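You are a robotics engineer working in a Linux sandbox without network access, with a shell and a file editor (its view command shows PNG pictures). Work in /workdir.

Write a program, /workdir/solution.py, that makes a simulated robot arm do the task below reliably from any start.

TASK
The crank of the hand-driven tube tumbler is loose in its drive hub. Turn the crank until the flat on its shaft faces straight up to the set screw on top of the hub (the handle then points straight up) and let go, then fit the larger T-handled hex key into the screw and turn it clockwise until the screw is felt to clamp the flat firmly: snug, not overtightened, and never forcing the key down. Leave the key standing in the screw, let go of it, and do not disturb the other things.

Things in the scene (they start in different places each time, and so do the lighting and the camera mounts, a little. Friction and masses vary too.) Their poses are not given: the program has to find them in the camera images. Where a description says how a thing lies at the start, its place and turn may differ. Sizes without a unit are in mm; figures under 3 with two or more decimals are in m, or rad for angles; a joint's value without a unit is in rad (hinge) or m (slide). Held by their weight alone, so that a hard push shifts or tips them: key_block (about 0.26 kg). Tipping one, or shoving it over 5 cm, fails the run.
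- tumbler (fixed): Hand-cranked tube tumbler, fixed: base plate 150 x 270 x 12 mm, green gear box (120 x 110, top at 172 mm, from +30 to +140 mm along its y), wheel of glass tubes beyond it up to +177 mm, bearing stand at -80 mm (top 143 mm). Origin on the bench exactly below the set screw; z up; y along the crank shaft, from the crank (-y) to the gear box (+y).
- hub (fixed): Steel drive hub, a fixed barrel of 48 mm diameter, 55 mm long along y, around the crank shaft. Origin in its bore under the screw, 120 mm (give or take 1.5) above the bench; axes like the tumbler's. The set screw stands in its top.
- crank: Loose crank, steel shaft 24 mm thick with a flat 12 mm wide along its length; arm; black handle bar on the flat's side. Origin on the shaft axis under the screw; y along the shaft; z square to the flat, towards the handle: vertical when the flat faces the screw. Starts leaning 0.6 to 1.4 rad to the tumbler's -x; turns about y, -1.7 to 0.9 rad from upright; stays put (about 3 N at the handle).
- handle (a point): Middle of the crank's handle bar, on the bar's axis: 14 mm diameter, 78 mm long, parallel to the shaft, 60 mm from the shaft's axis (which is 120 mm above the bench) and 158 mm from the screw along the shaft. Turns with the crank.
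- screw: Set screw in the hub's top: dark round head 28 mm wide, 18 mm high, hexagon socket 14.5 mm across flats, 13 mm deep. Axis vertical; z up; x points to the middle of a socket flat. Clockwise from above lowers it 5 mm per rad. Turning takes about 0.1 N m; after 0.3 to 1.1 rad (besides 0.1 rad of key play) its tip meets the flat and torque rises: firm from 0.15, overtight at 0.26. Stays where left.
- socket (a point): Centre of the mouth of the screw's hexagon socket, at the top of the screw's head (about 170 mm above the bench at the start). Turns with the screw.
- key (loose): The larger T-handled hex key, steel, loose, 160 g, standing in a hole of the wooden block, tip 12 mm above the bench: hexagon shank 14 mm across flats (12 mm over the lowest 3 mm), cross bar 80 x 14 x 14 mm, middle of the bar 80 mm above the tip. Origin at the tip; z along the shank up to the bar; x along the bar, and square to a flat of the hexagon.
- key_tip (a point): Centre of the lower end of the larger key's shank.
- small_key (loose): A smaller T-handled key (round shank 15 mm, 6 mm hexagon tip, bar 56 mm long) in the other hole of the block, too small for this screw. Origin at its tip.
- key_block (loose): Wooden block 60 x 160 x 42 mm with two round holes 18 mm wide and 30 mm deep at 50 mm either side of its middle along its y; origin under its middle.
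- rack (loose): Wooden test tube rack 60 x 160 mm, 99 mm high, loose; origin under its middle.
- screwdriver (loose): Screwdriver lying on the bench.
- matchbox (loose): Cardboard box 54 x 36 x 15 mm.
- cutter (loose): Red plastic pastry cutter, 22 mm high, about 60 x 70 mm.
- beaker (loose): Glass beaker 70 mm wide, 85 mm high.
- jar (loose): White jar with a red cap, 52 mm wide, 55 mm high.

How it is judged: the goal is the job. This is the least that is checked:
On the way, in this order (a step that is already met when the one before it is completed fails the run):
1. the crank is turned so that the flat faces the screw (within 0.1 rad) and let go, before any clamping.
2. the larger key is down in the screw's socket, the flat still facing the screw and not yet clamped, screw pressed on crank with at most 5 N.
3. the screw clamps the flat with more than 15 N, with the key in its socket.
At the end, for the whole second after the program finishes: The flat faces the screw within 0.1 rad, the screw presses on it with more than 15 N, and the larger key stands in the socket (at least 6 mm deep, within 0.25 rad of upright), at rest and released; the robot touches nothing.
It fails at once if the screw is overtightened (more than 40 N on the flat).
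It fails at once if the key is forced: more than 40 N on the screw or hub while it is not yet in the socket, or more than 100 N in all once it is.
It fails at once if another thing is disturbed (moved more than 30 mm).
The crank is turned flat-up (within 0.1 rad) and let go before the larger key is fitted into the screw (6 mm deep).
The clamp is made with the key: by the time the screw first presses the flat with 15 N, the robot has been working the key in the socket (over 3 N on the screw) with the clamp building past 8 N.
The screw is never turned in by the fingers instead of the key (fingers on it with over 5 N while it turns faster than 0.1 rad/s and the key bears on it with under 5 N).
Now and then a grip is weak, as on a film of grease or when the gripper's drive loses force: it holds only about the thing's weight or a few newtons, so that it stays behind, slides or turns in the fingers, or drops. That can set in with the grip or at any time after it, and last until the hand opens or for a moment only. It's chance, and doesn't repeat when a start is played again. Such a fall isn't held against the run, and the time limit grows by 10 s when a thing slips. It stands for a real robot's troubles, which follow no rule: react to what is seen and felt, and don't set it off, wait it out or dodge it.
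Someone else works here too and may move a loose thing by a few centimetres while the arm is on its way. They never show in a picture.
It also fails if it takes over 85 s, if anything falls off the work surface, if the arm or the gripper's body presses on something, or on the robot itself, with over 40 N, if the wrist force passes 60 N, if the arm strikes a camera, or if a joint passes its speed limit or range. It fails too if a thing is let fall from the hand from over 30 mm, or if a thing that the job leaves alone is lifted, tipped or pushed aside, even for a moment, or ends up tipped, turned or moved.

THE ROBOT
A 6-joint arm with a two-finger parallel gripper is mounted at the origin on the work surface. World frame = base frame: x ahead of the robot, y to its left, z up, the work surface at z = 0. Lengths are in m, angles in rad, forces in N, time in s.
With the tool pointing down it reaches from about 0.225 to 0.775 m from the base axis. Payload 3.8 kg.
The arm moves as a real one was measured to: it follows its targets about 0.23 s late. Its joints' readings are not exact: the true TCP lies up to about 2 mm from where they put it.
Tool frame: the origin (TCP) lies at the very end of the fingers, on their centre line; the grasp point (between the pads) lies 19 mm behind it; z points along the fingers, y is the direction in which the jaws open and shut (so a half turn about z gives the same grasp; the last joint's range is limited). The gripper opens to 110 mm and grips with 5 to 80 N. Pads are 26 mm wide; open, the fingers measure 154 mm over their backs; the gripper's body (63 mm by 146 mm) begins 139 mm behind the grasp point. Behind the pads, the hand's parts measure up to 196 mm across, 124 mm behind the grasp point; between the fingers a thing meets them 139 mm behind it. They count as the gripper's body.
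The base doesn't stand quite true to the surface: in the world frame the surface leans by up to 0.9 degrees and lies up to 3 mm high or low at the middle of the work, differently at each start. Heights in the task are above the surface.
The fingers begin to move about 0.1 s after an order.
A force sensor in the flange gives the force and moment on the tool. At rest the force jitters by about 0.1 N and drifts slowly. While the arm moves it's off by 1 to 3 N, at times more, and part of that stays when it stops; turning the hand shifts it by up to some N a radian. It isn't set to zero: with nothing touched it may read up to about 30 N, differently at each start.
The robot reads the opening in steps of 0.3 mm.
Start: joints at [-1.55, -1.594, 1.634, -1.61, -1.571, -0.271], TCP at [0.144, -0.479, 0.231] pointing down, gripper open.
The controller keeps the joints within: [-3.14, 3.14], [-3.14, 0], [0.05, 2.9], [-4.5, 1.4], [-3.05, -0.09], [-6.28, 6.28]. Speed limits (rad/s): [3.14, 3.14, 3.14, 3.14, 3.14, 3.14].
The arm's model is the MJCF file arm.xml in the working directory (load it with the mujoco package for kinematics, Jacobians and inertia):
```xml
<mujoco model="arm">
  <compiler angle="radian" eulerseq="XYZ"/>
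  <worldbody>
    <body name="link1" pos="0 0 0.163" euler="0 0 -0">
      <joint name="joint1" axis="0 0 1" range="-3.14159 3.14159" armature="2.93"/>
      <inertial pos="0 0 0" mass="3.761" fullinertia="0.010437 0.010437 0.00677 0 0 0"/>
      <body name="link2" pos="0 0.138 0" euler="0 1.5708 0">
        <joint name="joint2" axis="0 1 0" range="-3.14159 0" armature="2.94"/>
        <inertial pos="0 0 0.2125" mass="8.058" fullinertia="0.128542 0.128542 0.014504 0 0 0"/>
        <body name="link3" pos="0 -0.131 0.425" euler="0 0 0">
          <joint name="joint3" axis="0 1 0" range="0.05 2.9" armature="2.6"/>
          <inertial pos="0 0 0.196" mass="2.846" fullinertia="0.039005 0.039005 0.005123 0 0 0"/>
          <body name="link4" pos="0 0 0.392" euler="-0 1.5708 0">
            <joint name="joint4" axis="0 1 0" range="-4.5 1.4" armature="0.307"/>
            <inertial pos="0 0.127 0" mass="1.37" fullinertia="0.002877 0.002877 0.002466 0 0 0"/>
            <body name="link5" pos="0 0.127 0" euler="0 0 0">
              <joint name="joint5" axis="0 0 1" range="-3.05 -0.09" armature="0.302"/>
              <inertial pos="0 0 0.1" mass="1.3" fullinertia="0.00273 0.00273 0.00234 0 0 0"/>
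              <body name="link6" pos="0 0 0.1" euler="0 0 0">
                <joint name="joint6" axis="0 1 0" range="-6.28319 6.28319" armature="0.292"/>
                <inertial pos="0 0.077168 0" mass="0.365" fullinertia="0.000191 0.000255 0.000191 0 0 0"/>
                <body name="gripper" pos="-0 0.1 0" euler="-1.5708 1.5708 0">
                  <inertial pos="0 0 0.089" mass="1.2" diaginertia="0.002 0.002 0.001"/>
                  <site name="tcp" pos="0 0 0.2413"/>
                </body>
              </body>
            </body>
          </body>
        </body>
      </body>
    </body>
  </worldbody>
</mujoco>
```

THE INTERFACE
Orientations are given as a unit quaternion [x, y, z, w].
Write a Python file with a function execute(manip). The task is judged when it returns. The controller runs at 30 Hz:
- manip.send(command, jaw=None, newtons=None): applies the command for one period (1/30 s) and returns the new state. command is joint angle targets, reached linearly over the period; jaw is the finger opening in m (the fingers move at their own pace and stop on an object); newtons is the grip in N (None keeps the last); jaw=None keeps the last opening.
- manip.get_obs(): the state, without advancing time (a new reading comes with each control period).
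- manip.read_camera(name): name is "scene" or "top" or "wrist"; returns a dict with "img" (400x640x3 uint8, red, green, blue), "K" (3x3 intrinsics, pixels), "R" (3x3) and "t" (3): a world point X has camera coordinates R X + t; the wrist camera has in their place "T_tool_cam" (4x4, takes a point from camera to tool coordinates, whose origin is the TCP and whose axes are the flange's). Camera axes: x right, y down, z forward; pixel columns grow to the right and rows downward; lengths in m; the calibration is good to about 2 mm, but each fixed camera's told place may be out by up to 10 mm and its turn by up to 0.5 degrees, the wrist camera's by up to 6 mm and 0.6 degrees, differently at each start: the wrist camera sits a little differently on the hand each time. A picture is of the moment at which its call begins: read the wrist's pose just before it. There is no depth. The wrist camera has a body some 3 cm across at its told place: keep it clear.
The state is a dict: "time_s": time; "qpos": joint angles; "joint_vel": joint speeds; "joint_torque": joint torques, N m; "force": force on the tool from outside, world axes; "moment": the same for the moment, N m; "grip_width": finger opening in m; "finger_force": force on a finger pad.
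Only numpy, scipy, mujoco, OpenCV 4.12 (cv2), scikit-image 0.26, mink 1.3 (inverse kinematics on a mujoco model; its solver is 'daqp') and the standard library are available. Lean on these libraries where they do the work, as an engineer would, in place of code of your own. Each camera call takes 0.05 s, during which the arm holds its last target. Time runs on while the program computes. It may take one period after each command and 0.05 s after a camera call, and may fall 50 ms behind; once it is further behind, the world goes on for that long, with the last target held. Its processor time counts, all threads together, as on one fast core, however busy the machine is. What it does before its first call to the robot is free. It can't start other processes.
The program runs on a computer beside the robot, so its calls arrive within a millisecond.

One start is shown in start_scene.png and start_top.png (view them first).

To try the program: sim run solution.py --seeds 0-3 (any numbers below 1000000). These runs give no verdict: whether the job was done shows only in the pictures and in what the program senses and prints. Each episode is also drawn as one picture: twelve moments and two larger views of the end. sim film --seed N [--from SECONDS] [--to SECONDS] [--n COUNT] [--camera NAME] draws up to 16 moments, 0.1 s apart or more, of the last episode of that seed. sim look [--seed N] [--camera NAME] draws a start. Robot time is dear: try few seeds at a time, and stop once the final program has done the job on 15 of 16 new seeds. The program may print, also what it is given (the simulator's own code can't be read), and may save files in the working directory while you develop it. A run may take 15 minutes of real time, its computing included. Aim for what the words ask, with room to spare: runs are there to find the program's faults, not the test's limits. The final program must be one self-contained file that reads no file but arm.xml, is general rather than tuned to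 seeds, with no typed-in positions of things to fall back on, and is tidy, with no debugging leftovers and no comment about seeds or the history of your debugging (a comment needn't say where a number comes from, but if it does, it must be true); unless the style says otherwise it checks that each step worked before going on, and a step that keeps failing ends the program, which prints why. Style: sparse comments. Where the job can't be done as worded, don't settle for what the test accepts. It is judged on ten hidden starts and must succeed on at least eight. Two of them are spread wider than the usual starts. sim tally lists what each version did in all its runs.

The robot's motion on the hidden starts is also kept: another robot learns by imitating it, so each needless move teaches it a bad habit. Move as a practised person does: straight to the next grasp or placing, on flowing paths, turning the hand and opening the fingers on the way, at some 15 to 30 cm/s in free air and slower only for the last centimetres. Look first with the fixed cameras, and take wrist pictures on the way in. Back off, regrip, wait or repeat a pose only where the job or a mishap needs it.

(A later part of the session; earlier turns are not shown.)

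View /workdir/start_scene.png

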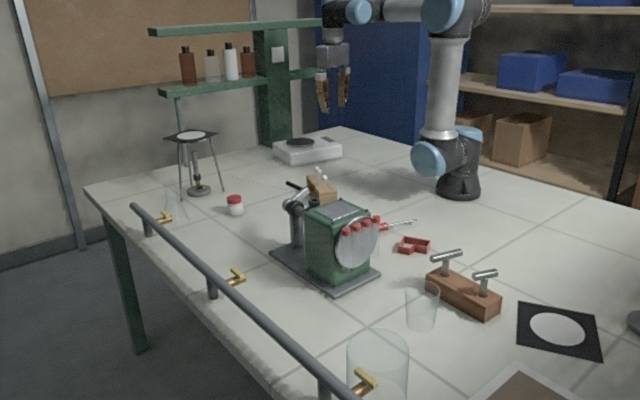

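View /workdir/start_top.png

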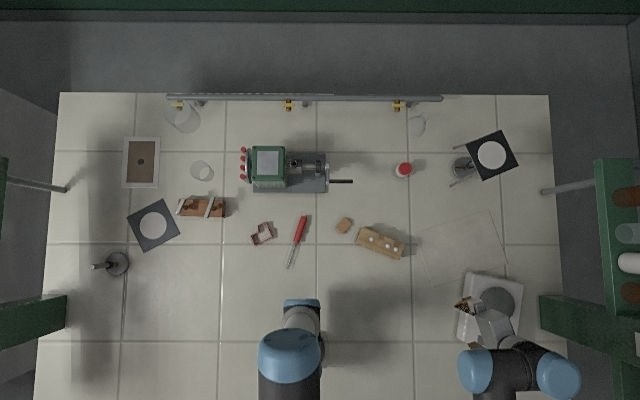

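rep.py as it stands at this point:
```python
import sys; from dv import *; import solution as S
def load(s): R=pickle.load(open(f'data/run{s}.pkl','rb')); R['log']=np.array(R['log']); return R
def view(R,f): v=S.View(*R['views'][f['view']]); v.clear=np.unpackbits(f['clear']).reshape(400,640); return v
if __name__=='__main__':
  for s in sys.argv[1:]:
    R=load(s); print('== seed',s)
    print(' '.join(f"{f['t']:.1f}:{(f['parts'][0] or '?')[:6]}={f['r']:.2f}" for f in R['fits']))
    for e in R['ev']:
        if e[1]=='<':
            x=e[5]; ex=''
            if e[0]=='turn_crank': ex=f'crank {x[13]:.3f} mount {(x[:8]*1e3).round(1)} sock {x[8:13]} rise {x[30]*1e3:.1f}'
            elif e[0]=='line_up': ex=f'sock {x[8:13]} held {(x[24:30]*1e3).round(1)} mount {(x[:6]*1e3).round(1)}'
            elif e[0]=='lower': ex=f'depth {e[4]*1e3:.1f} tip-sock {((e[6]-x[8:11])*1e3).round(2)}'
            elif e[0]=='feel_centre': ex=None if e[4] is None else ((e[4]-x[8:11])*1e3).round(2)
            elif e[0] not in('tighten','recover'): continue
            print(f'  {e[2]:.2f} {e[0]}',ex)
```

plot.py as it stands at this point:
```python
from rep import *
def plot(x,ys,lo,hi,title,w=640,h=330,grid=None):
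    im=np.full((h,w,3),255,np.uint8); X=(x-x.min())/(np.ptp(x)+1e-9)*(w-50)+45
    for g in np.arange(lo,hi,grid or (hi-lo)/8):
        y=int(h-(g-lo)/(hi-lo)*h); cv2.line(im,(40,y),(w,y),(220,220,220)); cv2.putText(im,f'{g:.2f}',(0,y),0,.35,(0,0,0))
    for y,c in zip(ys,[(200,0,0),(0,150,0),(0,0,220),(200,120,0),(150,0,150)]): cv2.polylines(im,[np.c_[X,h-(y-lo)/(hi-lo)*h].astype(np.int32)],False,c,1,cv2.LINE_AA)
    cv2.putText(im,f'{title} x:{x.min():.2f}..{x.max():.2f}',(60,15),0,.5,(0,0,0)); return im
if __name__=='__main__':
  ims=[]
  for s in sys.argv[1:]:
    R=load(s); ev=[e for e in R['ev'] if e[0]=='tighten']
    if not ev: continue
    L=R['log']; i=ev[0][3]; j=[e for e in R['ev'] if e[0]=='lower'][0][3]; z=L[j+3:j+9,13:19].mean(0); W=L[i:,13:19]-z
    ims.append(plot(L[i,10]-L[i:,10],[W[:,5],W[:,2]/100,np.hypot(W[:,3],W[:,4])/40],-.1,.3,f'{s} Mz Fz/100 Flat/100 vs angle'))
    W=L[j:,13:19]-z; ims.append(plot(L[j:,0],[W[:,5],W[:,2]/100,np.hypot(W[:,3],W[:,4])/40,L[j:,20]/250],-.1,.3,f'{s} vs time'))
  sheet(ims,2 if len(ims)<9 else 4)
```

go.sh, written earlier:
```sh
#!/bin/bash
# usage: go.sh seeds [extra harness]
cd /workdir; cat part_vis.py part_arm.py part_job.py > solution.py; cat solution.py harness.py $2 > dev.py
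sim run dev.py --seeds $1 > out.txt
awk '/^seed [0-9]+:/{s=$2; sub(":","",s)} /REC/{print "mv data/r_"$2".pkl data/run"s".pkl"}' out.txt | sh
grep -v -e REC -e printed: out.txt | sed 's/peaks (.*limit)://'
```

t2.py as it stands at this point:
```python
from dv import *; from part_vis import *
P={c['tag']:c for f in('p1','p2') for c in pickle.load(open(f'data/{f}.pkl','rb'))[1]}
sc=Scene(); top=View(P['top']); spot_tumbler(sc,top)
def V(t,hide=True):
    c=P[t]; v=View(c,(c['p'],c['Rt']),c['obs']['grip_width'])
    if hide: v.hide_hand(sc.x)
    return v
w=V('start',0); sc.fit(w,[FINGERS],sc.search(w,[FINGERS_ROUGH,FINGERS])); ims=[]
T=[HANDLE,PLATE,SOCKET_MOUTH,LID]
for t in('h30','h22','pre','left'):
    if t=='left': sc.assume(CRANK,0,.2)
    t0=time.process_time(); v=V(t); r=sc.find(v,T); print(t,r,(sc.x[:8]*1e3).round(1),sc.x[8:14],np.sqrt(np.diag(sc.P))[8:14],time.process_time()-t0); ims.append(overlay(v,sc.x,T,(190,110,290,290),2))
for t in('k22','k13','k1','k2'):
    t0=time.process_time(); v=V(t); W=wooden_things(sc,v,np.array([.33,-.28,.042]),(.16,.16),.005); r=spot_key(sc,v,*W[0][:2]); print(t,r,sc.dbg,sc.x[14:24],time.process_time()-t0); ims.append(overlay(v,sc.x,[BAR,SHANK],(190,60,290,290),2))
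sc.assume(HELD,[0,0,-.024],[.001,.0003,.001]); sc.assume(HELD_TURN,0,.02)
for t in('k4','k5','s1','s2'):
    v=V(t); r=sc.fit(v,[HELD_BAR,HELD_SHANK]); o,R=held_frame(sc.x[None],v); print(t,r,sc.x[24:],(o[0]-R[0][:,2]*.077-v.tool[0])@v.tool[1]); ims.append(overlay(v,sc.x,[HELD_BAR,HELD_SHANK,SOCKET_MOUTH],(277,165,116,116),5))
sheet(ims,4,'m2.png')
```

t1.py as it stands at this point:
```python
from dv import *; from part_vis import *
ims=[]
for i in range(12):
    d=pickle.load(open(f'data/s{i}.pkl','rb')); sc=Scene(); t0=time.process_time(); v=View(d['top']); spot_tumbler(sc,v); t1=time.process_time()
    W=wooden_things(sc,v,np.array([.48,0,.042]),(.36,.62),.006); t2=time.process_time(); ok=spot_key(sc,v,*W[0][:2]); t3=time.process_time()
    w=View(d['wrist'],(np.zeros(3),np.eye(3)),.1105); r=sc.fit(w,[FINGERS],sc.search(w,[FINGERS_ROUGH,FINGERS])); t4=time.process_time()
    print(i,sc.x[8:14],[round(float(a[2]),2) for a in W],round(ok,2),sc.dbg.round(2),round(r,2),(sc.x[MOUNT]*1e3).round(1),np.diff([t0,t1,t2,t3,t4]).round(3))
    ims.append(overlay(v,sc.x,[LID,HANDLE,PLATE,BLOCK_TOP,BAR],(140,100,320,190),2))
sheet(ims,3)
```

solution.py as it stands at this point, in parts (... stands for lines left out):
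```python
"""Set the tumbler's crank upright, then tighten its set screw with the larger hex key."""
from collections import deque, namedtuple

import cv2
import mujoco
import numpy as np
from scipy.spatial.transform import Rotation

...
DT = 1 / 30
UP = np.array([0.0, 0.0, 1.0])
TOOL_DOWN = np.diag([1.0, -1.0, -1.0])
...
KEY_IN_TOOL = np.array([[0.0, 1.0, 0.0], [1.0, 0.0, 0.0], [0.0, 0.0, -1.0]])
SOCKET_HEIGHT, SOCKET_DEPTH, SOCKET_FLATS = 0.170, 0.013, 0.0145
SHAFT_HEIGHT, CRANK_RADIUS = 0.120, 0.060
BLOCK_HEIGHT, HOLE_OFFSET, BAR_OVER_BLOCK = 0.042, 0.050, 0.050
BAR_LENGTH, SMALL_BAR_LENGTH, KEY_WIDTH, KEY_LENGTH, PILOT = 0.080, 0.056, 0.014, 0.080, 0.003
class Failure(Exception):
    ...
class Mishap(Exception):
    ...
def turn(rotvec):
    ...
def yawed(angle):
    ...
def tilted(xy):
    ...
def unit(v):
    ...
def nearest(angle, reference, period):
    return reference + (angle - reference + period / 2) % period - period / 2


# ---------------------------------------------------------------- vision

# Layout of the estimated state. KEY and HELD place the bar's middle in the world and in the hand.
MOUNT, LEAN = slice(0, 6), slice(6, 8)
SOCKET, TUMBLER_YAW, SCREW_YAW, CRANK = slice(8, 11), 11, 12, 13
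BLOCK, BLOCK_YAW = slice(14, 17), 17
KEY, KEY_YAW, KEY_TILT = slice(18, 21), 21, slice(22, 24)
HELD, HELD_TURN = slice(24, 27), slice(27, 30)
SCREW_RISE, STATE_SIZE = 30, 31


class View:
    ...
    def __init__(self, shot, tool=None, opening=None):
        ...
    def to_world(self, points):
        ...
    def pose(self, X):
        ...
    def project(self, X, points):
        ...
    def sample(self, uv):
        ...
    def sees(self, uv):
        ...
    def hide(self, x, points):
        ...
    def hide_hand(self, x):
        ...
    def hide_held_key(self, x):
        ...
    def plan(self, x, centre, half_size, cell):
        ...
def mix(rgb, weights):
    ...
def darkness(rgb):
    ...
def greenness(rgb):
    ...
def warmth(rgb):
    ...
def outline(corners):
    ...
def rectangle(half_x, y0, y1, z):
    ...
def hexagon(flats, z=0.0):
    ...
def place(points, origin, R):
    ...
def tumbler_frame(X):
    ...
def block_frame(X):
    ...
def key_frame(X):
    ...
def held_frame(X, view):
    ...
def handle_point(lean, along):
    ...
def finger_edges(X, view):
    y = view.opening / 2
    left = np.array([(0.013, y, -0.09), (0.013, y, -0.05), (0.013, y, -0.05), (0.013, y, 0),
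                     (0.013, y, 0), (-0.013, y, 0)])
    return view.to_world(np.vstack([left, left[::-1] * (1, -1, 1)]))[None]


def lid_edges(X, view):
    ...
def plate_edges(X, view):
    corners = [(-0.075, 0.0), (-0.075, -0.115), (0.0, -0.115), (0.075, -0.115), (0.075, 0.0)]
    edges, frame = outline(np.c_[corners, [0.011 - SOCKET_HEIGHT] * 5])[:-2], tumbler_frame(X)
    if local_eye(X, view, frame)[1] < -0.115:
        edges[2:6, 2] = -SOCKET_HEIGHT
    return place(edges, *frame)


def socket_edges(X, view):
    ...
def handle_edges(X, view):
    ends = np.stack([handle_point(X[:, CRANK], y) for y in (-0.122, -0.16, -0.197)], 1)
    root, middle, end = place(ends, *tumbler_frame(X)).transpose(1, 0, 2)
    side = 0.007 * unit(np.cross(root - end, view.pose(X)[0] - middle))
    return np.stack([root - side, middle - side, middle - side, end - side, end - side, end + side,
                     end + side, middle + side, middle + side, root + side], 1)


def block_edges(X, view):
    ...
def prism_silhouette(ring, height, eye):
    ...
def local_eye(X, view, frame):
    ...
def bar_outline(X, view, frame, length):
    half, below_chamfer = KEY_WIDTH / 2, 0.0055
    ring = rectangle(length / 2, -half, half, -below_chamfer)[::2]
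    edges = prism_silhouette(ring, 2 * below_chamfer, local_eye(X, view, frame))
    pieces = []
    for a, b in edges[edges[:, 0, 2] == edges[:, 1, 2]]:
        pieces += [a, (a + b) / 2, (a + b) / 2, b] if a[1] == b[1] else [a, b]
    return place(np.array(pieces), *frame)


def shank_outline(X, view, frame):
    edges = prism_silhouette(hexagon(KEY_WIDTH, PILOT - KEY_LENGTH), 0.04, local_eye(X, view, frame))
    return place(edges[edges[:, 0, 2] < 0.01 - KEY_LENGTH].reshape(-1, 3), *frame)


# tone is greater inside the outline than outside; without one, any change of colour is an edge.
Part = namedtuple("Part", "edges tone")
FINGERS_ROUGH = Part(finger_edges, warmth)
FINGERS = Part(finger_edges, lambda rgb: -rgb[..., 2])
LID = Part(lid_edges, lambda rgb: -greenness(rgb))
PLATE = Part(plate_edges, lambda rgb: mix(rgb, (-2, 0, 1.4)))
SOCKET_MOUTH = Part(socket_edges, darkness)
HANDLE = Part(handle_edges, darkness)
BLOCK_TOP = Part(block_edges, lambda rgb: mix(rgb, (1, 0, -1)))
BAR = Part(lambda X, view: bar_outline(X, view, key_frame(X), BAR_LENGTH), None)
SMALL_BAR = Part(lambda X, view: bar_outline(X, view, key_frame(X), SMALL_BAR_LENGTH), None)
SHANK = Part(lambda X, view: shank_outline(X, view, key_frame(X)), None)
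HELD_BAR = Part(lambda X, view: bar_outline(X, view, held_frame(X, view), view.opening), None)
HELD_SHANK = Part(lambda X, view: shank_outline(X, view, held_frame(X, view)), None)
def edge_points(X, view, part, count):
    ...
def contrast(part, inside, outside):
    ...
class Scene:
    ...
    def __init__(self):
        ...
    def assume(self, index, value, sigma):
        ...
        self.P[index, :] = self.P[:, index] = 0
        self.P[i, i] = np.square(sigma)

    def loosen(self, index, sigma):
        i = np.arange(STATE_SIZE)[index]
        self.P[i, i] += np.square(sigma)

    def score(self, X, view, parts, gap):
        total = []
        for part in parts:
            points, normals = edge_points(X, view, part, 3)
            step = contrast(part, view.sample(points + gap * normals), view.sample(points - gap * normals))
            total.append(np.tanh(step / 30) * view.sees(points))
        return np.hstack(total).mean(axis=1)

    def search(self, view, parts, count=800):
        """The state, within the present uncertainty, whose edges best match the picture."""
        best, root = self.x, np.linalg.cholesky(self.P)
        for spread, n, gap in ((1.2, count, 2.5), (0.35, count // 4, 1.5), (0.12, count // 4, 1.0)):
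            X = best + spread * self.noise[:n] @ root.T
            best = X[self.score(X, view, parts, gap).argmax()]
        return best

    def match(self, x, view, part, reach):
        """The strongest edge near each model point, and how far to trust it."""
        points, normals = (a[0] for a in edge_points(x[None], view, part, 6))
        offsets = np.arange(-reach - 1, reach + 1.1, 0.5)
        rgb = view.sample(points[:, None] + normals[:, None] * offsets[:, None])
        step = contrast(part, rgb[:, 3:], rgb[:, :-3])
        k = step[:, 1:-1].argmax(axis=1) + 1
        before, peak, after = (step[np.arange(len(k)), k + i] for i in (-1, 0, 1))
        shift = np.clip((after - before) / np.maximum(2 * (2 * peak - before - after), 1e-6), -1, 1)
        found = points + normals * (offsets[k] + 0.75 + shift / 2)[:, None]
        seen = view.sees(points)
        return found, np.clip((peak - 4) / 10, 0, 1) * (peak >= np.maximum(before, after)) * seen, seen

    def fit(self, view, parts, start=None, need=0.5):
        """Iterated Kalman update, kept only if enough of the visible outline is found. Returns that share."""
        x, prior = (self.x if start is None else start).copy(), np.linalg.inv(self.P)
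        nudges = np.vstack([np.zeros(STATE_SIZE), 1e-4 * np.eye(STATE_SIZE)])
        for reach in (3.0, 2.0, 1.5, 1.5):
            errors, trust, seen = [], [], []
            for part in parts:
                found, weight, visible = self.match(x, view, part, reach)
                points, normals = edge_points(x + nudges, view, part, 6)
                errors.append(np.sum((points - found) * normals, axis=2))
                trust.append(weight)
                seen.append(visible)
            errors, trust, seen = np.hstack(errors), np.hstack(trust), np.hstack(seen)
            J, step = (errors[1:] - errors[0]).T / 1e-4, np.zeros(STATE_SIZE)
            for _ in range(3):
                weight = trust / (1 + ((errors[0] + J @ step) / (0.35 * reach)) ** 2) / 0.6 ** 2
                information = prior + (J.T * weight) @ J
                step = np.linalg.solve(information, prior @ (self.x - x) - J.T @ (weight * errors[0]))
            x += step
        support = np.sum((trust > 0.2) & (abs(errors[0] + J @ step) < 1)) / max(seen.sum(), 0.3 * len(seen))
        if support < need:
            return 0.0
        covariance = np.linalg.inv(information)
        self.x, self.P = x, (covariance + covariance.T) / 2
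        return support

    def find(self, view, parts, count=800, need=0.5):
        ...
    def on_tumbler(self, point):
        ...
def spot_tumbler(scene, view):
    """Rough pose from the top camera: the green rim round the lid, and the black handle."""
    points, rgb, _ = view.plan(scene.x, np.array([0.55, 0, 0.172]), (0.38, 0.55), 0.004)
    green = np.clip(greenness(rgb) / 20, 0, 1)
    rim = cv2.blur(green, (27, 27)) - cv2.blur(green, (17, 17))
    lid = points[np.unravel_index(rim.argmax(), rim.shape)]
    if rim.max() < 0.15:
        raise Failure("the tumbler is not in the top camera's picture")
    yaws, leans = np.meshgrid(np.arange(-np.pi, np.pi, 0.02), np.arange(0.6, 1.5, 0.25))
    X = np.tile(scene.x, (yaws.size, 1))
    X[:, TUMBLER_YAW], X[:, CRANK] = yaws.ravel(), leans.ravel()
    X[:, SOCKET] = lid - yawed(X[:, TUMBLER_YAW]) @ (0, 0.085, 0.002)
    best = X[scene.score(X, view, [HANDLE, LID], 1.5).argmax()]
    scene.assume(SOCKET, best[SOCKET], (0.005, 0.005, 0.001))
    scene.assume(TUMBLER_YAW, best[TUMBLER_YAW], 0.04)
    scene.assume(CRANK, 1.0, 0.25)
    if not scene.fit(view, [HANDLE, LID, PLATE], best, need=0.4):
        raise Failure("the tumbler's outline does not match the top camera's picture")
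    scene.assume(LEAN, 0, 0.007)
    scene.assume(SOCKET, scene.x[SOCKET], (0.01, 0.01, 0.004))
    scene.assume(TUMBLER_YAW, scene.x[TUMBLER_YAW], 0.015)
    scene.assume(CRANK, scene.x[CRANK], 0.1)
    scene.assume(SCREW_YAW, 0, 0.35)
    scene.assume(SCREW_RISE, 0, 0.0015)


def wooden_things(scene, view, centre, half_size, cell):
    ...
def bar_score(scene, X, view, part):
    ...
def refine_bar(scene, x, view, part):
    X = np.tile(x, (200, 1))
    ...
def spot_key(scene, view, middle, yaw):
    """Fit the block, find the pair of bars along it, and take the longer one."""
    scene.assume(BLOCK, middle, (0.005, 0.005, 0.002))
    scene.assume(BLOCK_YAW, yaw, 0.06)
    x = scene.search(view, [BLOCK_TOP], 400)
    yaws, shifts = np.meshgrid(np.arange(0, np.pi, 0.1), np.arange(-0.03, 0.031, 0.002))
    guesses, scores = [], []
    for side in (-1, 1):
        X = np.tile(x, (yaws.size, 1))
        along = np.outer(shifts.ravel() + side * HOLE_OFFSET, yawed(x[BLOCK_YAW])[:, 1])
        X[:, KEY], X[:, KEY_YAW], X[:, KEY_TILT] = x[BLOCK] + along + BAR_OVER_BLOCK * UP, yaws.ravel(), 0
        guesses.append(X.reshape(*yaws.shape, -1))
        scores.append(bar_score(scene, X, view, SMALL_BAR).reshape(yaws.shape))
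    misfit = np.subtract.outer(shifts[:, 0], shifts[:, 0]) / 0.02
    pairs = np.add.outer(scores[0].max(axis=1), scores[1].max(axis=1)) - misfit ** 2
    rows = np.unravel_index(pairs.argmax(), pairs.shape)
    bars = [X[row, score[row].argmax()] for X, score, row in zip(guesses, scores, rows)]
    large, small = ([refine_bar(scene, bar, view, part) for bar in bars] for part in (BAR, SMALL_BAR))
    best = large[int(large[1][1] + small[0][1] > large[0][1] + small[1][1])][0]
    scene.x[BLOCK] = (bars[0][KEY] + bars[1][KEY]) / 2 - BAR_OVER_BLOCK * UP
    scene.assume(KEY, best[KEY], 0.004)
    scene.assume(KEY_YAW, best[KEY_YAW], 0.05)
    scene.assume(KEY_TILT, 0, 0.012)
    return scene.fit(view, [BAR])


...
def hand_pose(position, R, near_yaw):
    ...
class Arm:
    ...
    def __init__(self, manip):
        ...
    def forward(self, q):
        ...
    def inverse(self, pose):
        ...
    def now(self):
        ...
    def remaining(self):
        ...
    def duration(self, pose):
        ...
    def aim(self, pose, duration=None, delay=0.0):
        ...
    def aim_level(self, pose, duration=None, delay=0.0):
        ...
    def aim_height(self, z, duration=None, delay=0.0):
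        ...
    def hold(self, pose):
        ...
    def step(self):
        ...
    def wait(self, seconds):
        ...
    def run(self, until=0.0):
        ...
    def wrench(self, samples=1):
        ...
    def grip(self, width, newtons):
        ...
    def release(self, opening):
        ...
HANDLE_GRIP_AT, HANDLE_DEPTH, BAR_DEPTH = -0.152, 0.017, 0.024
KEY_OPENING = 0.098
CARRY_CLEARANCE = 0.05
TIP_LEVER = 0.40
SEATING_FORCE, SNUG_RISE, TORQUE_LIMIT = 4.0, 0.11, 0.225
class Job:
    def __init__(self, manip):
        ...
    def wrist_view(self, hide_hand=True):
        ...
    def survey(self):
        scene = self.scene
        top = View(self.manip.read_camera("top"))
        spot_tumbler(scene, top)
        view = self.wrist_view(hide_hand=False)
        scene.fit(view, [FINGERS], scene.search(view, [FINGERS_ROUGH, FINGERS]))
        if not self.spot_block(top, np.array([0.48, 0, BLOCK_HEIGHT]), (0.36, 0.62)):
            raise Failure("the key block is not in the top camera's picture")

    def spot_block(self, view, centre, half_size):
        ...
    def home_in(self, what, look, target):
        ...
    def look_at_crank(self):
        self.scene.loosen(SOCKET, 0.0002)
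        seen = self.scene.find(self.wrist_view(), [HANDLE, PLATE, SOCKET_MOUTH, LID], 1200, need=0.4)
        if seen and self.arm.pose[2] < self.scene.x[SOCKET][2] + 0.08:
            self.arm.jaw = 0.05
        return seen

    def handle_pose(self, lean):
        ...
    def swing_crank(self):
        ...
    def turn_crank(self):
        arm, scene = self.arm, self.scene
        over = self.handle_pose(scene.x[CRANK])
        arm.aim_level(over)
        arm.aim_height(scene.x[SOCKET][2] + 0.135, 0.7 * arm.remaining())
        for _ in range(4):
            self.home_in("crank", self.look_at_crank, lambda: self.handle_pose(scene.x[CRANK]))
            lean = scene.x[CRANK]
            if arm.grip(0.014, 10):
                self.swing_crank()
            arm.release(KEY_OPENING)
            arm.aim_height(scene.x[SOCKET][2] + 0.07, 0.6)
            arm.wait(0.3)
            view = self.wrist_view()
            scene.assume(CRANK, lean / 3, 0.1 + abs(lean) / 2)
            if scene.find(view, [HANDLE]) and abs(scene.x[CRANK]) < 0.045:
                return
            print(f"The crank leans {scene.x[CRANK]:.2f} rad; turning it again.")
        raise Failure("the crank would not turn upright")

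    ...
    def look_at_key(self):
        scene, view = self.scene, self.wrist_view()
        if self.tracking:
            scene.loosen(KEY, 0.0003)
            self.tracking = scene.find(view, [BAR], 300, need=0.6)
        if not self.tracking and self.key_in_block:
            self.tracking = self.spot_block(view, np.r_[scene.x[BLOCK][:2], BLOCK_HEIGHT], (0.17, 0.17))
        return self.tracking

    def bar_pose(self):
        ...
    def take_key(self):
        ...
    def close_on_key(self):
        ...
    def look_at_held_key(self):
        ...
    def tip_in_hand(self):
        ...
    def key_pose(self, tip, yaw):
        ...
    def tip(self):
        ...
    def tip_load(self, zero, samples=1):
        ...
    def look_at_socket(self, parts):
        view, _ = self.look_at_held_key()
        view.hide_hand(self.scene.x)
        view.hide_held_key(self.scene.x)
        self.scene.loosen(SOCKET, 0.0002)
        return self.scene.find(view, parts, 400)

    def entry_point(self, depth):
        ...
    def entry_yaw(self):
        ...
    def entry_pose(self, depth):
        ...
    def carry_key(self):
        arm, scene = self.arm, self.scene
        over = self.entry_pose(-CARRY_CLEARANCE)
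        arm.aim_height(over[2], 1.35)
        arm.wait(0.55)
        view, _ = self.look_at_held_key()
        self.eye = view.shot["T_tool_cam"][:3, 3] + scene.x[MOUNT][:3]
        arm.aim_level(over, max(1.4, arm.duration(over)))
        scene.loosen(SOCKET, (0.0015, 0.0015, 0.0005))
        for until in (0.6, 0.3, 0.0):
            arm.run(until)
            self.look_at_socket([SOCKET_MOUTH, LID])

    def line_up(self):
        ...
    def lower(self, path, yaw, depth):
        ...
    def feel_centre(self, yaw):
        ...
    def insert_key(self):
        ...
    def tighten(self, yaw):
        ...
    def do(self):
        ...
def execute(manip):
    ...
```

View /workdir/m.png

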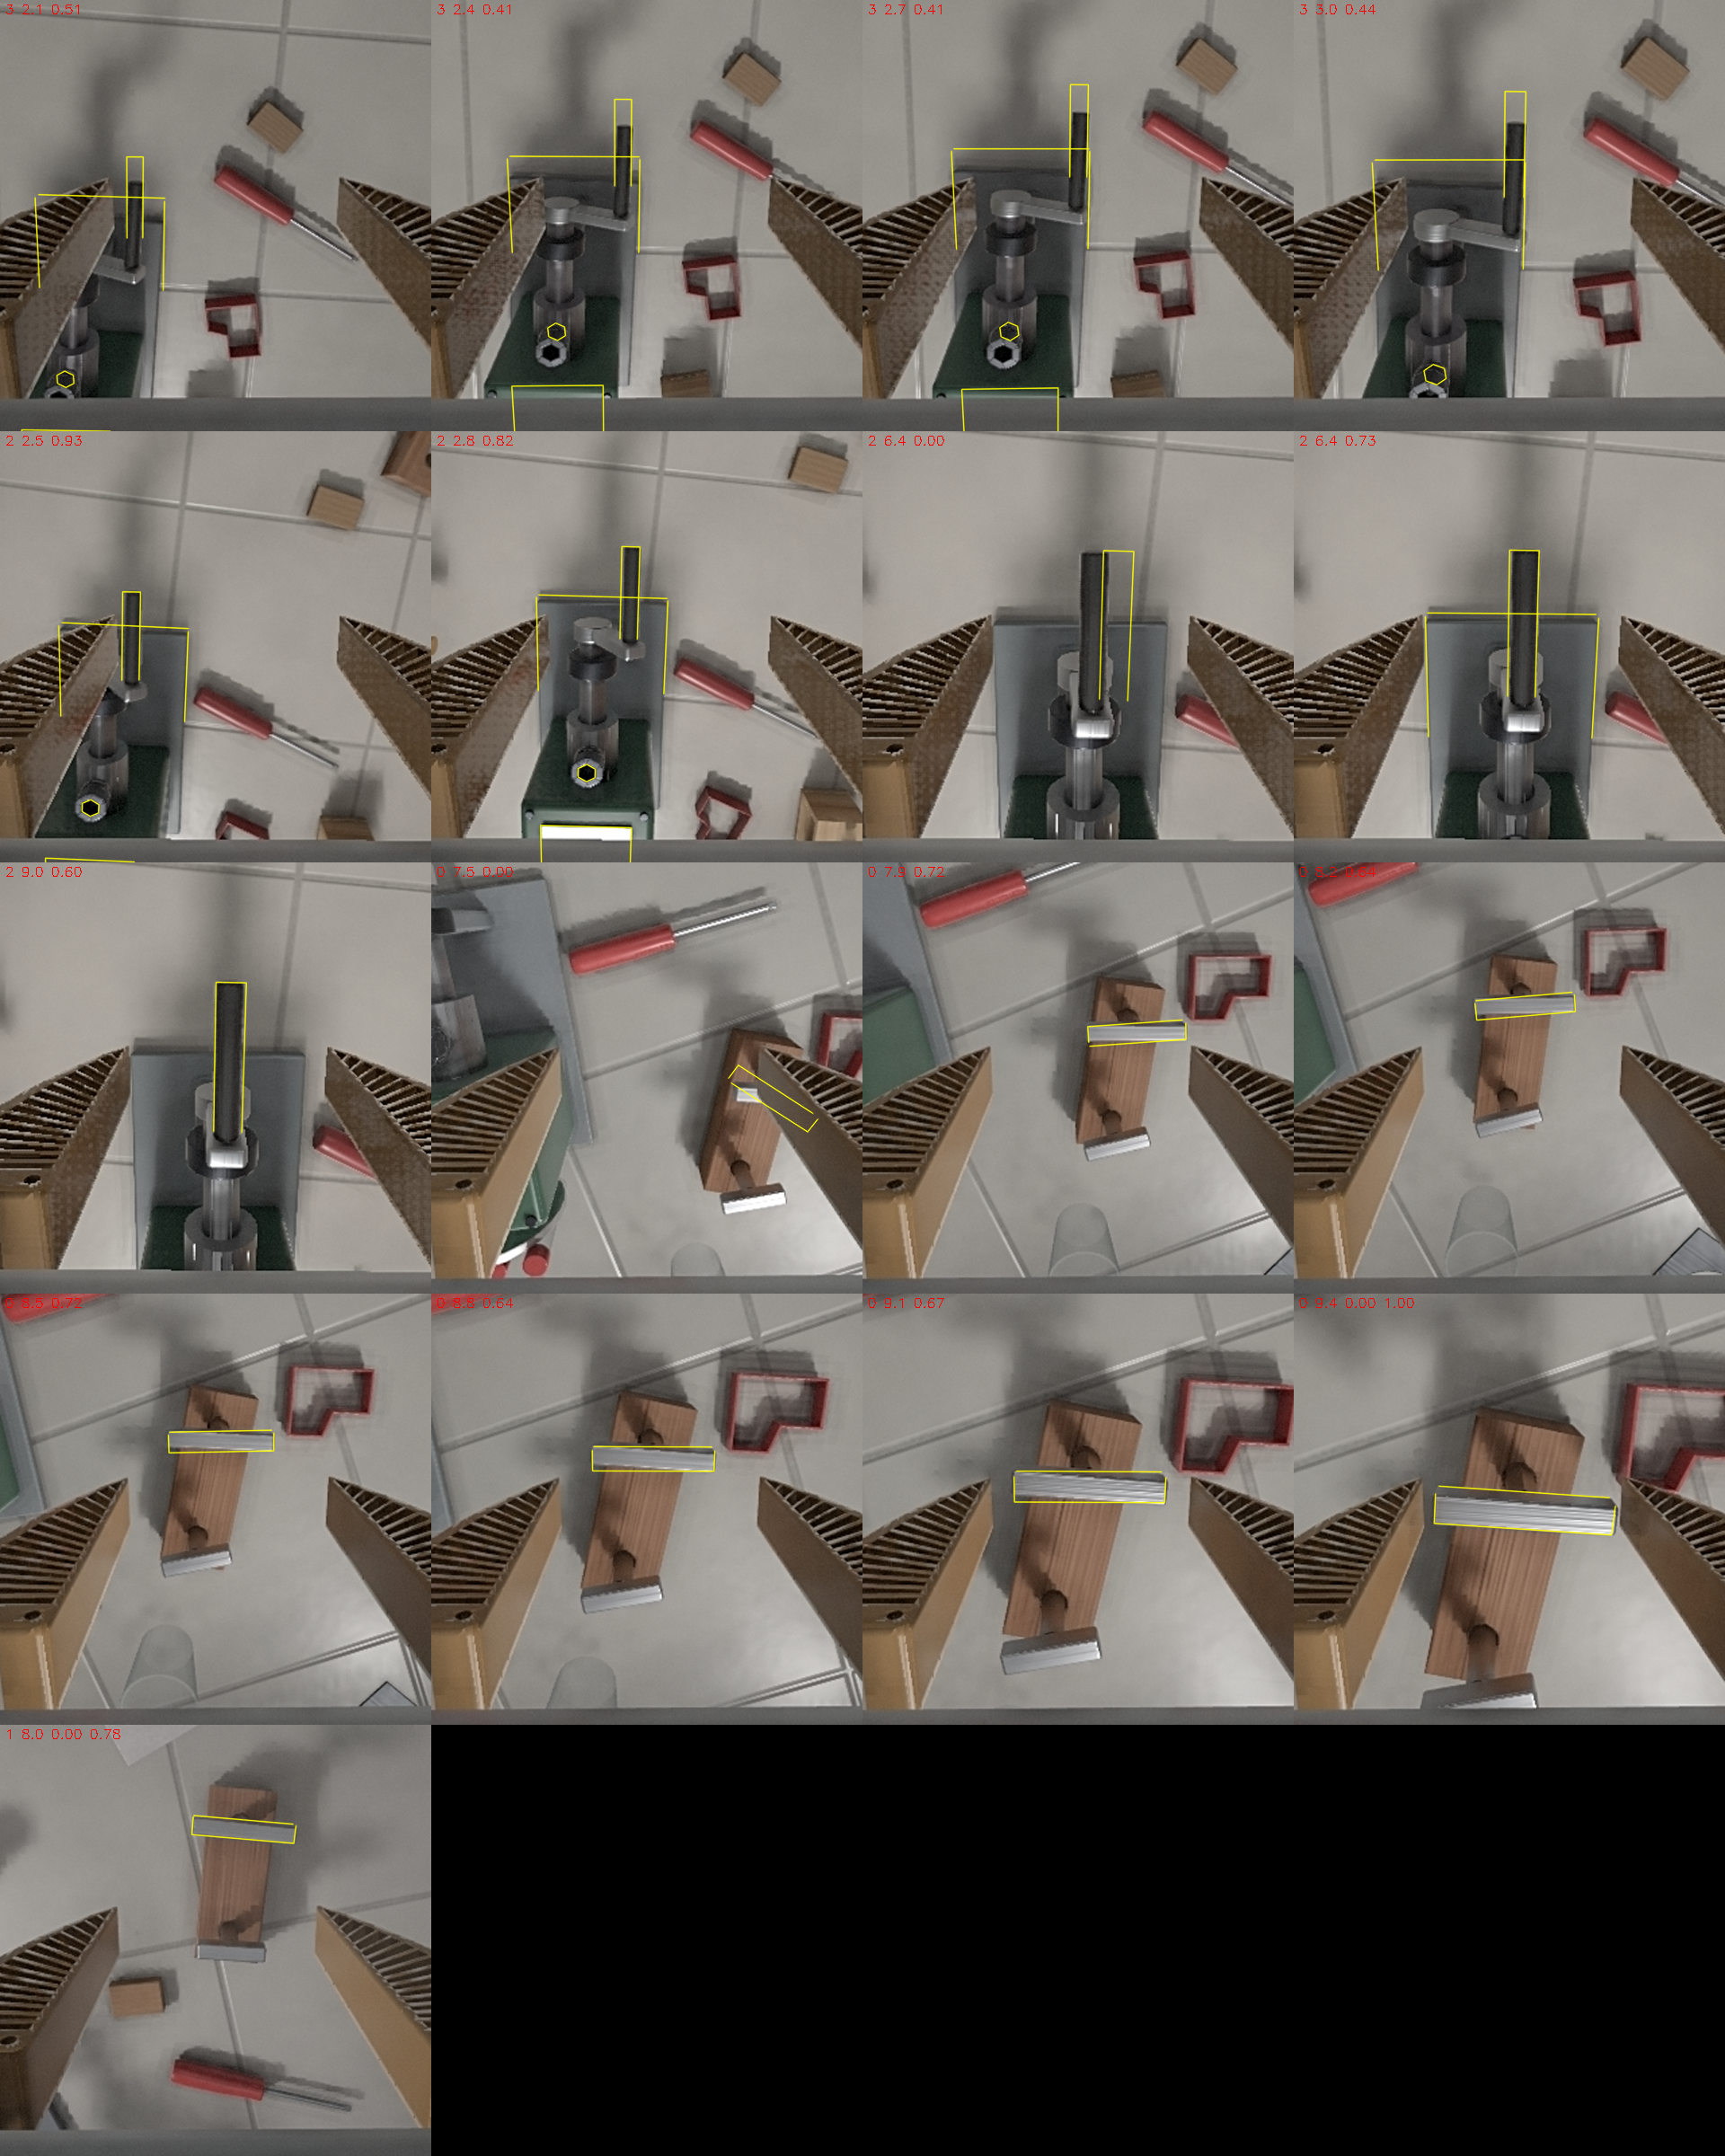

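```bash
cd /workdir; export OMP_NUM_THREADS=1; python - <<'E'
s=open('part_vis.py').read()
a=s.index("        best, root = self.x"); b=s.index("    def match")
s=s[:a]+'''        best, root = self.x[None], np.linalg.cholesky(self.P)
        for spread, n, gap, keep in ((1.3, count, 3.0, 16), (0.6, count // 2, 2.5, 8),
                                     (0.25, count // 3, 1.5, 3), (0.08, count // 4, 1.0, 1)):
            X = best[np.arange(n) % len(best)]
            X[len(best):] += spread * self.noise[len(best):n] @ root.T
            best = X[np.argsort(-self.score(X, view, parts, gap))[:keep]]
        return best[0]

'''+s[b:]
s=s.replace('''        k = step[:, 1:-1].argmax(axis=1) + 1
''','''        crest = step[:, 1:-1] >= np.maximum(step[:, :-2], step[:, 2:])
        closeness = 1 / (1 + ((offsets[1:-4] + 0.75) / 2.5) ** 2)
        k = (np.tanh(step[:, 1:-1] / 25) * crest * closeness).argmax(axis=1) + 1
''').replace("The strongest edge near","The nearest clear edge to")
open('part_vis.py','w').write(s)
E
cat part_vis.py part_arm.py part_job.py > solution.py
cat > geo.py <<'E'
from rep import *
from scipy.optimize import least_squares
P={c['tag']:c for f in('p1','p2') for c in pickle.load(open(f'data/{f}.pkl','rb'))[1]}
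sc=S.Scene(); sc.assume(S.LEAN,0,.007); sc.assume(S.SOCKET,[.6553,.0026,.169],.002); sc.assume(11,.174,.01); sc.assume(12,.22,.05); sc.assume(13,.95,.05); sc.assume(S.MOUNT,np.array([-2.1,-2.9,1.8,.3,-1.8,-8])/1e3,[.003,.003,.0002,.01,.01,.01])
def V(t,hide=True):
    c=P[t]; v=S.View(c,(c['p'],c['Rt']),c['obs']['grip_width'])
    if hide: v.hide_hand(sc.x)
    return v
def res(v,part,x):
    f,w,seen=sc.match(x,v,part,3); p,n=S.edge_points(x[None],v,part,6); e=-((f-p[0])*n[0]).sum(1); e[w<.3]=np.nan; return np.nanmedian(e.reshape(-1,6),1).round(2)
import warnings; warnings.simplefilter('ignore')
tags=['s21','s26','s26b','mid','hrev','h30','h22']
for t in tags: sc.fit(V(t),[S.SOCKET_MOUTH,S.LID])
print(sc.x[:14],sc.x[30])
P0=sc.P.copy(); sc.P*=1e-4; sc.assume(13,.95,.05); sc.fit(V('h22'),[S.HANDLE]); print(sc.x[13])
print('outward residuals')
for t in tags+['pre','at']: print(t,res(V(t),S.HANDLE,sc.x),res(V(t),S.PLATE,sc.x))
for t in ('start','k22','hrev'): print(res(V(t,0),S.FINGERS,sc.x))
R=load(2); f=[f for f in R['fits'] if f['t']>8.9][0]; print(res(view(R,f),S.HANDLE,f['x']),sc.match(f['x'],view(R,f),S.HANDLE,1.5)[1])
for s in (0,1,2):
    R=load(s)
    for f in R['fits'][-4:]: print(s,res(view(R,f),S.BAR,f['x']),f['x'][18:24])
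E
python geo.py
```

```text
[-0.0025 -0.0029  0.0018  0.0004 -0.0008 -0.0107  0.0089  0.0049  0.6553  0.0026  0.1693  0.1792  0.2263  0.95  ] 0.0003375432798423653
0.9731913158011041
outward residuals
s21 [ 0.16   nan   nan   nan -1.15] [ 2.29 -0.57 -0.61  1.22]
s26 [ 0.1    nan   nan   nan -1.02] [  nan -0.41  0.24  1.51]
s26b [  nan  0.53  1.92 -1.56 -1.12] [ 1.9  -1.4  -1.44 -1.11]
mid [-0.13  0.19 -0.02 -1.07 -0.98] [ 1.92 -2.21 -0.68  1.46]
hrev [-0.25 -0.08  1.12 -0.66 -0.55] [ 1.91 -0.13 -2.12 -1.52]
h30 [-0.3  -0.17 -1.3  -0.8  -0.68] [ 1.85 -1.52 -0.4  -0.21]
h22 [-0.53 -0.27 -1.53 -0.77 -0.91] [ 1.76 -1.29 -1.1   0.85]
pre [-0.57 -0.24 -0.98 -0.87 -1.09] [ 1.88 -1.29 -1.11  1.08]
at [-0.58 -0.06 -1.4  -0.74 -1.06] [ 1.51 -0.82 -1.97   nan]
[-0.39 -0.13  0.07 -0.12 -2.74 -2.38]
[-0.28  0.07  0.01 -0.15 -1.76 -2.27]
[-0.55 -0.42  0.04 -0.15 -2.54 -2.42]
[-2.31 -1.97 -0.48 -0.12  0.05] [0.621 0.441 1.    0.    0.    0.    0.    0.    0.    0.    0.    0.    1.    1.    1.    1.    1.    1.    1.    1.    1.    1.    1.    1.    1.    1.    1.    1.    1.    1.   ]
0 [-0.36  0.44 -0.61  0.12 -2.46 -0.57] [ 0.4879  0.1315  0.0877  2.8039 -0.007  -0.0014]
0 [ 0.15 -0.2  -0.96  0.1  -0.76 -0.28] [ 0.4881  0.1315  0.088   2.8031 -0.0091 -0.0021]
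0 [  nan -0.47  1.32  1.07 -0.62  0.36] [ 0.4881  0.1315  0.088   2.8031 -0.0091 -0.0021]
0 [ 1.21 -0.24 -0.13  0.04 -0.24 -0.17] [ 0.488   0.1298  0.0893  2.7366 -0.0049 -0.0011]
1 [-0.13 -0.58 -0.2   0.3  -0.46  0.06] [ 0.3266 -0.3365  0.0914  2.8321 -0.0112  0.0013]
1 [-0.21 -0.61 -0.15  0.09 -0.38  0.01] [ 0.3268 -0.3359  0.0905  2.828  -0.0163 -0.0011]
1 [-0.01 -0.79 -0.35  0.16 -0.44  0.12] [ 0.3272 -0.3355  0.0906  2.8259 -0.0211 -0.0031]
1 [ 0.65 -0.66 -0.18  0.05 -0.32 -0.11] [ 0.3275 -0.3352  0.0906  2.8247 -0.0264 -0.0049]
2 [-0.37 -0.43 -0.5  -0.02 -0.78  0.11] [ 0.3605 -0.3219  0.0898  2.9667 -0.0034 -0.0091]
2 [-0.4  -0.54 -0.2  -0.14 -0.45  0.26] [ 0.3608 -0.3222  0.0887  2.9629 -0.0073 -0.0138]
2 [-0.32 -0.78 -0.36 -0.03 -0.4   0.32] [ 0.3613 -0.3222  0.0877  2.9606 -0.0101 -0.0168]
2 [-0.09 -0.53 -0.39  0.05 -0.28  0.02] [ 0.3616 -0.322   0.0876  2.9587 -0.0134 -0.0207]
```

```bash
cd /workdir; export OMP_NUM_THREADS=1; python - <<'E'
s=open('part_vis.py').read()
def rep(a,b):
    global s
    assert a in s,a
    s=s.replace(a,b)
rep("left[::-1] * (1, -1, 1)]","left[::-1] * (1, -1, 1) - (0.002, 0, 0)]")
rep("(-0.122, -0.16, -0.197)","(-0.125, -0.16, -0.196)"); rep("side = 0.007 *","side = 0.0065 *")
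rep("[(-0.075, 0.0), (-0.075, -0.115), (0.0, -0.115), (0.075, -0.115), (0.075, 0.0)]","[(-0.076, 0.0), (-0.076, -0.113), (0.0, -0.113), (0.076, -0.113), (0.076, 0.0)]"); rep("< -0.115","< -0.113")
rep('namedtuple("Part", "edges tone")','namedtuple("Part", "edges tone pixel_error", defaults=[0.6])')
rep("(-2, 0, 1.4)))","(-2, 0, 1.4)), 1.2)")
rep("errors, trust, seen = [], [], []","errors, trust, seen, sigma = [], [], [], []")
rep("                seen.append(visible)\n","                seen.append(visible)\n                sigma.append(np.full(len(found), part.pixel_error))\n")
rep("errors, trust, seen = np.hstack(errors), np.hstack(trust), np.hstack(seen)","errors, trust, seen, sigma = map(np.hstack, (errors, trust, seen, sigma))")
rep("/ 0.6 ** 2","/ sigma ** 2"); rep("J @ step) < 1))","J @ step) < sigma + 0.4))")
rep("KEY_WIDTH / 2, 0.0055","KEY_WIDTH / 2 - 0.0002, 0.0055"); rep("rectangle(length / 2, -half","rectangle(length / 2 - 0.0002, -half")
rep("KEY_TILT, 0, 0.012","KEY_TILT, 0, 0.005")
rep("(0.01, 0.01, 0.004)","(0.012, 0.012, 0.004)")
rep('''    def score(self''','''    def recall(self, other, index):
        self.assume(index, other.x[index], np.sqrt(np.diag(other.P)[index]))

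    def score(self''')
rep("SOCKET, TUMBLER_YAW, SCREW","TUMBLER = slice(8, 14)\nSOCKET, TUMBLER_YAW, SCREW")
rep("from collections","import copy\nfrom collections")
open('part_vis.py','w').write(s)
s=open('part_job.py').read()
rep('''        view, _ = self.look_at_held_key()
        self.eye = view.shot["T_tool_cam"][:3, 3] + scene.x[MOUNT][:3]
''','''        self.look_at_held_key()
''')
rep('''        if not self.spot_block(top''','''        self.eye = np.asarray(view.shot["T_tool_cam"])[:3, 3] + scene.x[MOUNT][:3]
        self.first_sight = copy.deepcopy(scene)
        if not self.spot_block(top''')
rep('''        self.scene.loosen(SOCKET, 0.0002)
        seen = self.scene.find(self.wrist_view(), [HANDLE, PLATE, SOCKET_MOUTH, LID], 1200, need=0.4)
        if seen and self.arm.pose[2] < self.scene.x[SOCKET][2] + 0.08:
''','''        scene = self.scene
        scene.loosen(SOCKET, 0.0002)
        tracking = np.diag(scene.P)[SOCKET].max() < 0.004 ** 2
        seen = scene.find(self.wrist_view(), [HANDLE, PLATE, SOCKET_MOUTH, LID], 200 if tracking else 1500, need=0.62)
        if not seen:
            scene.recall(self.first_sight, TUMBLER)
        elif self.arm.pose[2] < scene.x[SOCKET][2] + 0.08:
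''')
rep('''            print(f"The crank''','''            self.first_sight.assume(CRANK, lean / 3, 0.1 + abs(lean) / 2)
            print(f"The crank''')
rep("            scene.loosen(KEY, 0.0003)\n","            scene.loosen(KEY, 0.0006)\n            scene.loosen(KEY_YAW, 0.02)\n")
open('part_job.py','w').write(s)
E
cat part_vis.py part_arm.py part_job.py > solution.py
cat > t3.py <<'E'
from rep import *
import copy
M=[]
for i in range(12):
    d=pickle.load(open(f'data/s{i}.pkl','rb')); sc=S.Scene(); w=S.View(d['wrist'],(np.zeros(3),np.eye(3)),.1105); sc.fit(w,[S.FINGERS],sc.search(w,[S.FINGERS_ROUGH,S.FINGERS])); M.append(sc.x[:6]*1e3)
print(np.mean(M,0),np.std(M,0),M[1])
rng=np.random.default_rng(1)
for s in sys.argv[1:]:
    R=load(s); sc=S.Scene(); S.spot_tumbler(sc,S.View(*R['views'][0])); w=S.View(*R['views'][1]); sc.fit(w,[S.FINGERS],sc.search(w,[S.FINGERS_ROUGH,S.FINGERS]))
    F=[f for f in R['fits'][3:] if len(f['parts'])==4 and f['t']<4.5]; T=[S.HANDLE,S.PLATE,S.SOCKET_MOUTH,S.LID]; out=[]
    for k in range(8):
        c=copy.deepcopy(sc); c.x[8:10]+=rng.normal(0,.004,2); t0=time.process_time(); out.append(c.find(view(R,F[0]),T,1500,need=0)); dt=time.process_time()-t0
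    x0=sc.x.copy()
    print(s,np.round(out,2),round(dt,3),np.round([sc.find(view(R,f),T,1500,need=.62) for f in F],2),(sc.x-x0)[8:14].round(3),(sc.x[:8]*1e3).round(1))
E
python t3.py 0 1 2 3; ./go.sh 1; python rep.py 1; python plot.py 1
```

View /workdir/m.png

```text
[-1.621  -0.1983  1.4361 -3.4915  0.99   -3.6658] [2.6828 1.9625 2.3465 3.8225 2.0227 2.2997] [-1.6991 -4.2649  1.8492 -2.7724 -2.3002 -2.5261]
0 [0.92 0.92 0.75 0.92 0.92 0.92 0.92 0.92] 0.031 [0.92 0.89 0.93 0.93 0.9  0.83] [-0.007 -0.001  0.004  0.008 -0.252  0.018] [-4.8  3.8  3.   5.5  4.5 -9.6  6.5 -5.3]
1 [1.   1.   1.   0.52 0.97 1.   1.   0.97] 0.034 [0.94 0.96 0.98 0.88 0.89 0.8 ] [ 0.01  -0.013  0.     0.01  -0.806  0.081] [-2.5 -3.2  2.  -0.4  2.7 -7.8  5.6 17. ]
2 [0.94 0.94 0.96 0.96 0.96 0.96 0.94 0.96] 0.031 [0.94 0.9  0.91 0.96 0.83 0.77] [-0.011 -0.003  0.001 -0.002  0.063 -0.012] [ -4.6   3.    0.3  -0.8   0.9 -17.8   1.7  -4.7]
3 [0.79 0.77 0.77 0.77 0.79 0.8  0.79 0.76] 0.032 [0.8  0.96 0.96 0.86 0.93 0.96 0.91] [-0.002  0.006 -0.002 -0.013 -0.019 -0.064] [ -0.5   2.4   4.5   4.3   3.  -12.4   3.1 -16.4]
seed 1: ran (24.1 s)
   {'wrist_N': 16.05, 'joint_speed': 0.26}
seed 1 drawn, picture: /workdir/pics/film_19_1.png
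1 run
== seed 1
0.0:HANDLE=0.99 0.0:FINGER=1.00 0.0:BAR=1.00 2.1:HANDLE=0.97 2.4:HANDLE=0.95 2.7:HANDLE=0.98 3.0:HANDLE=0.89 3.4:HANDLE=0.91 3.7:HANDLE=0.83 6.3:HANDLE=0.97 7.7:BAR=0.83 8.0:BAR=1.00 8.3:BAR=0.94 8.7:BAR=1.00 9.0:BAR=1.00 9.3:BAR=0.97 10.3:HELD_B=0.87 11.8:HELD_B=0.82 11.8:SOCKET=0.00 12.1:HELD_B=0.85 12.1:SOCKET=0.89 12.4:HELD_B=0.80 12.4:SOCKET=0.96 12.6:HELD_B=0.72 12.6:SOCKET=1.00 12.8:HELD_B=0.78 12.8:SOCKET=1.00 13.0:HELD_B=0.85 13.0:SOCKET=0.95 21.4:HELD_B=0.75
  6.35 turn_crank crank 0.022 mount [-1.9 -3.6  1.7 -1.3 -1.6 -6.3  0.   8.5] sock [0.6561 0.0028 0.1692 0.1715 1.2369] rise 0.4
  13.53 line_up sock [0.6553 0.0027 0.1689 0.174  1.2547] held [ -0.2  -0.8 -24.8   4.1  -8.4 -11.6] mount [-1.7 -3.2  2.1 -0.8 -2.2 -8.6]
  15.77 lower depth 14.3 tip-sock [ -0.15   0.31 -14.28]
  21.40 tighten
```

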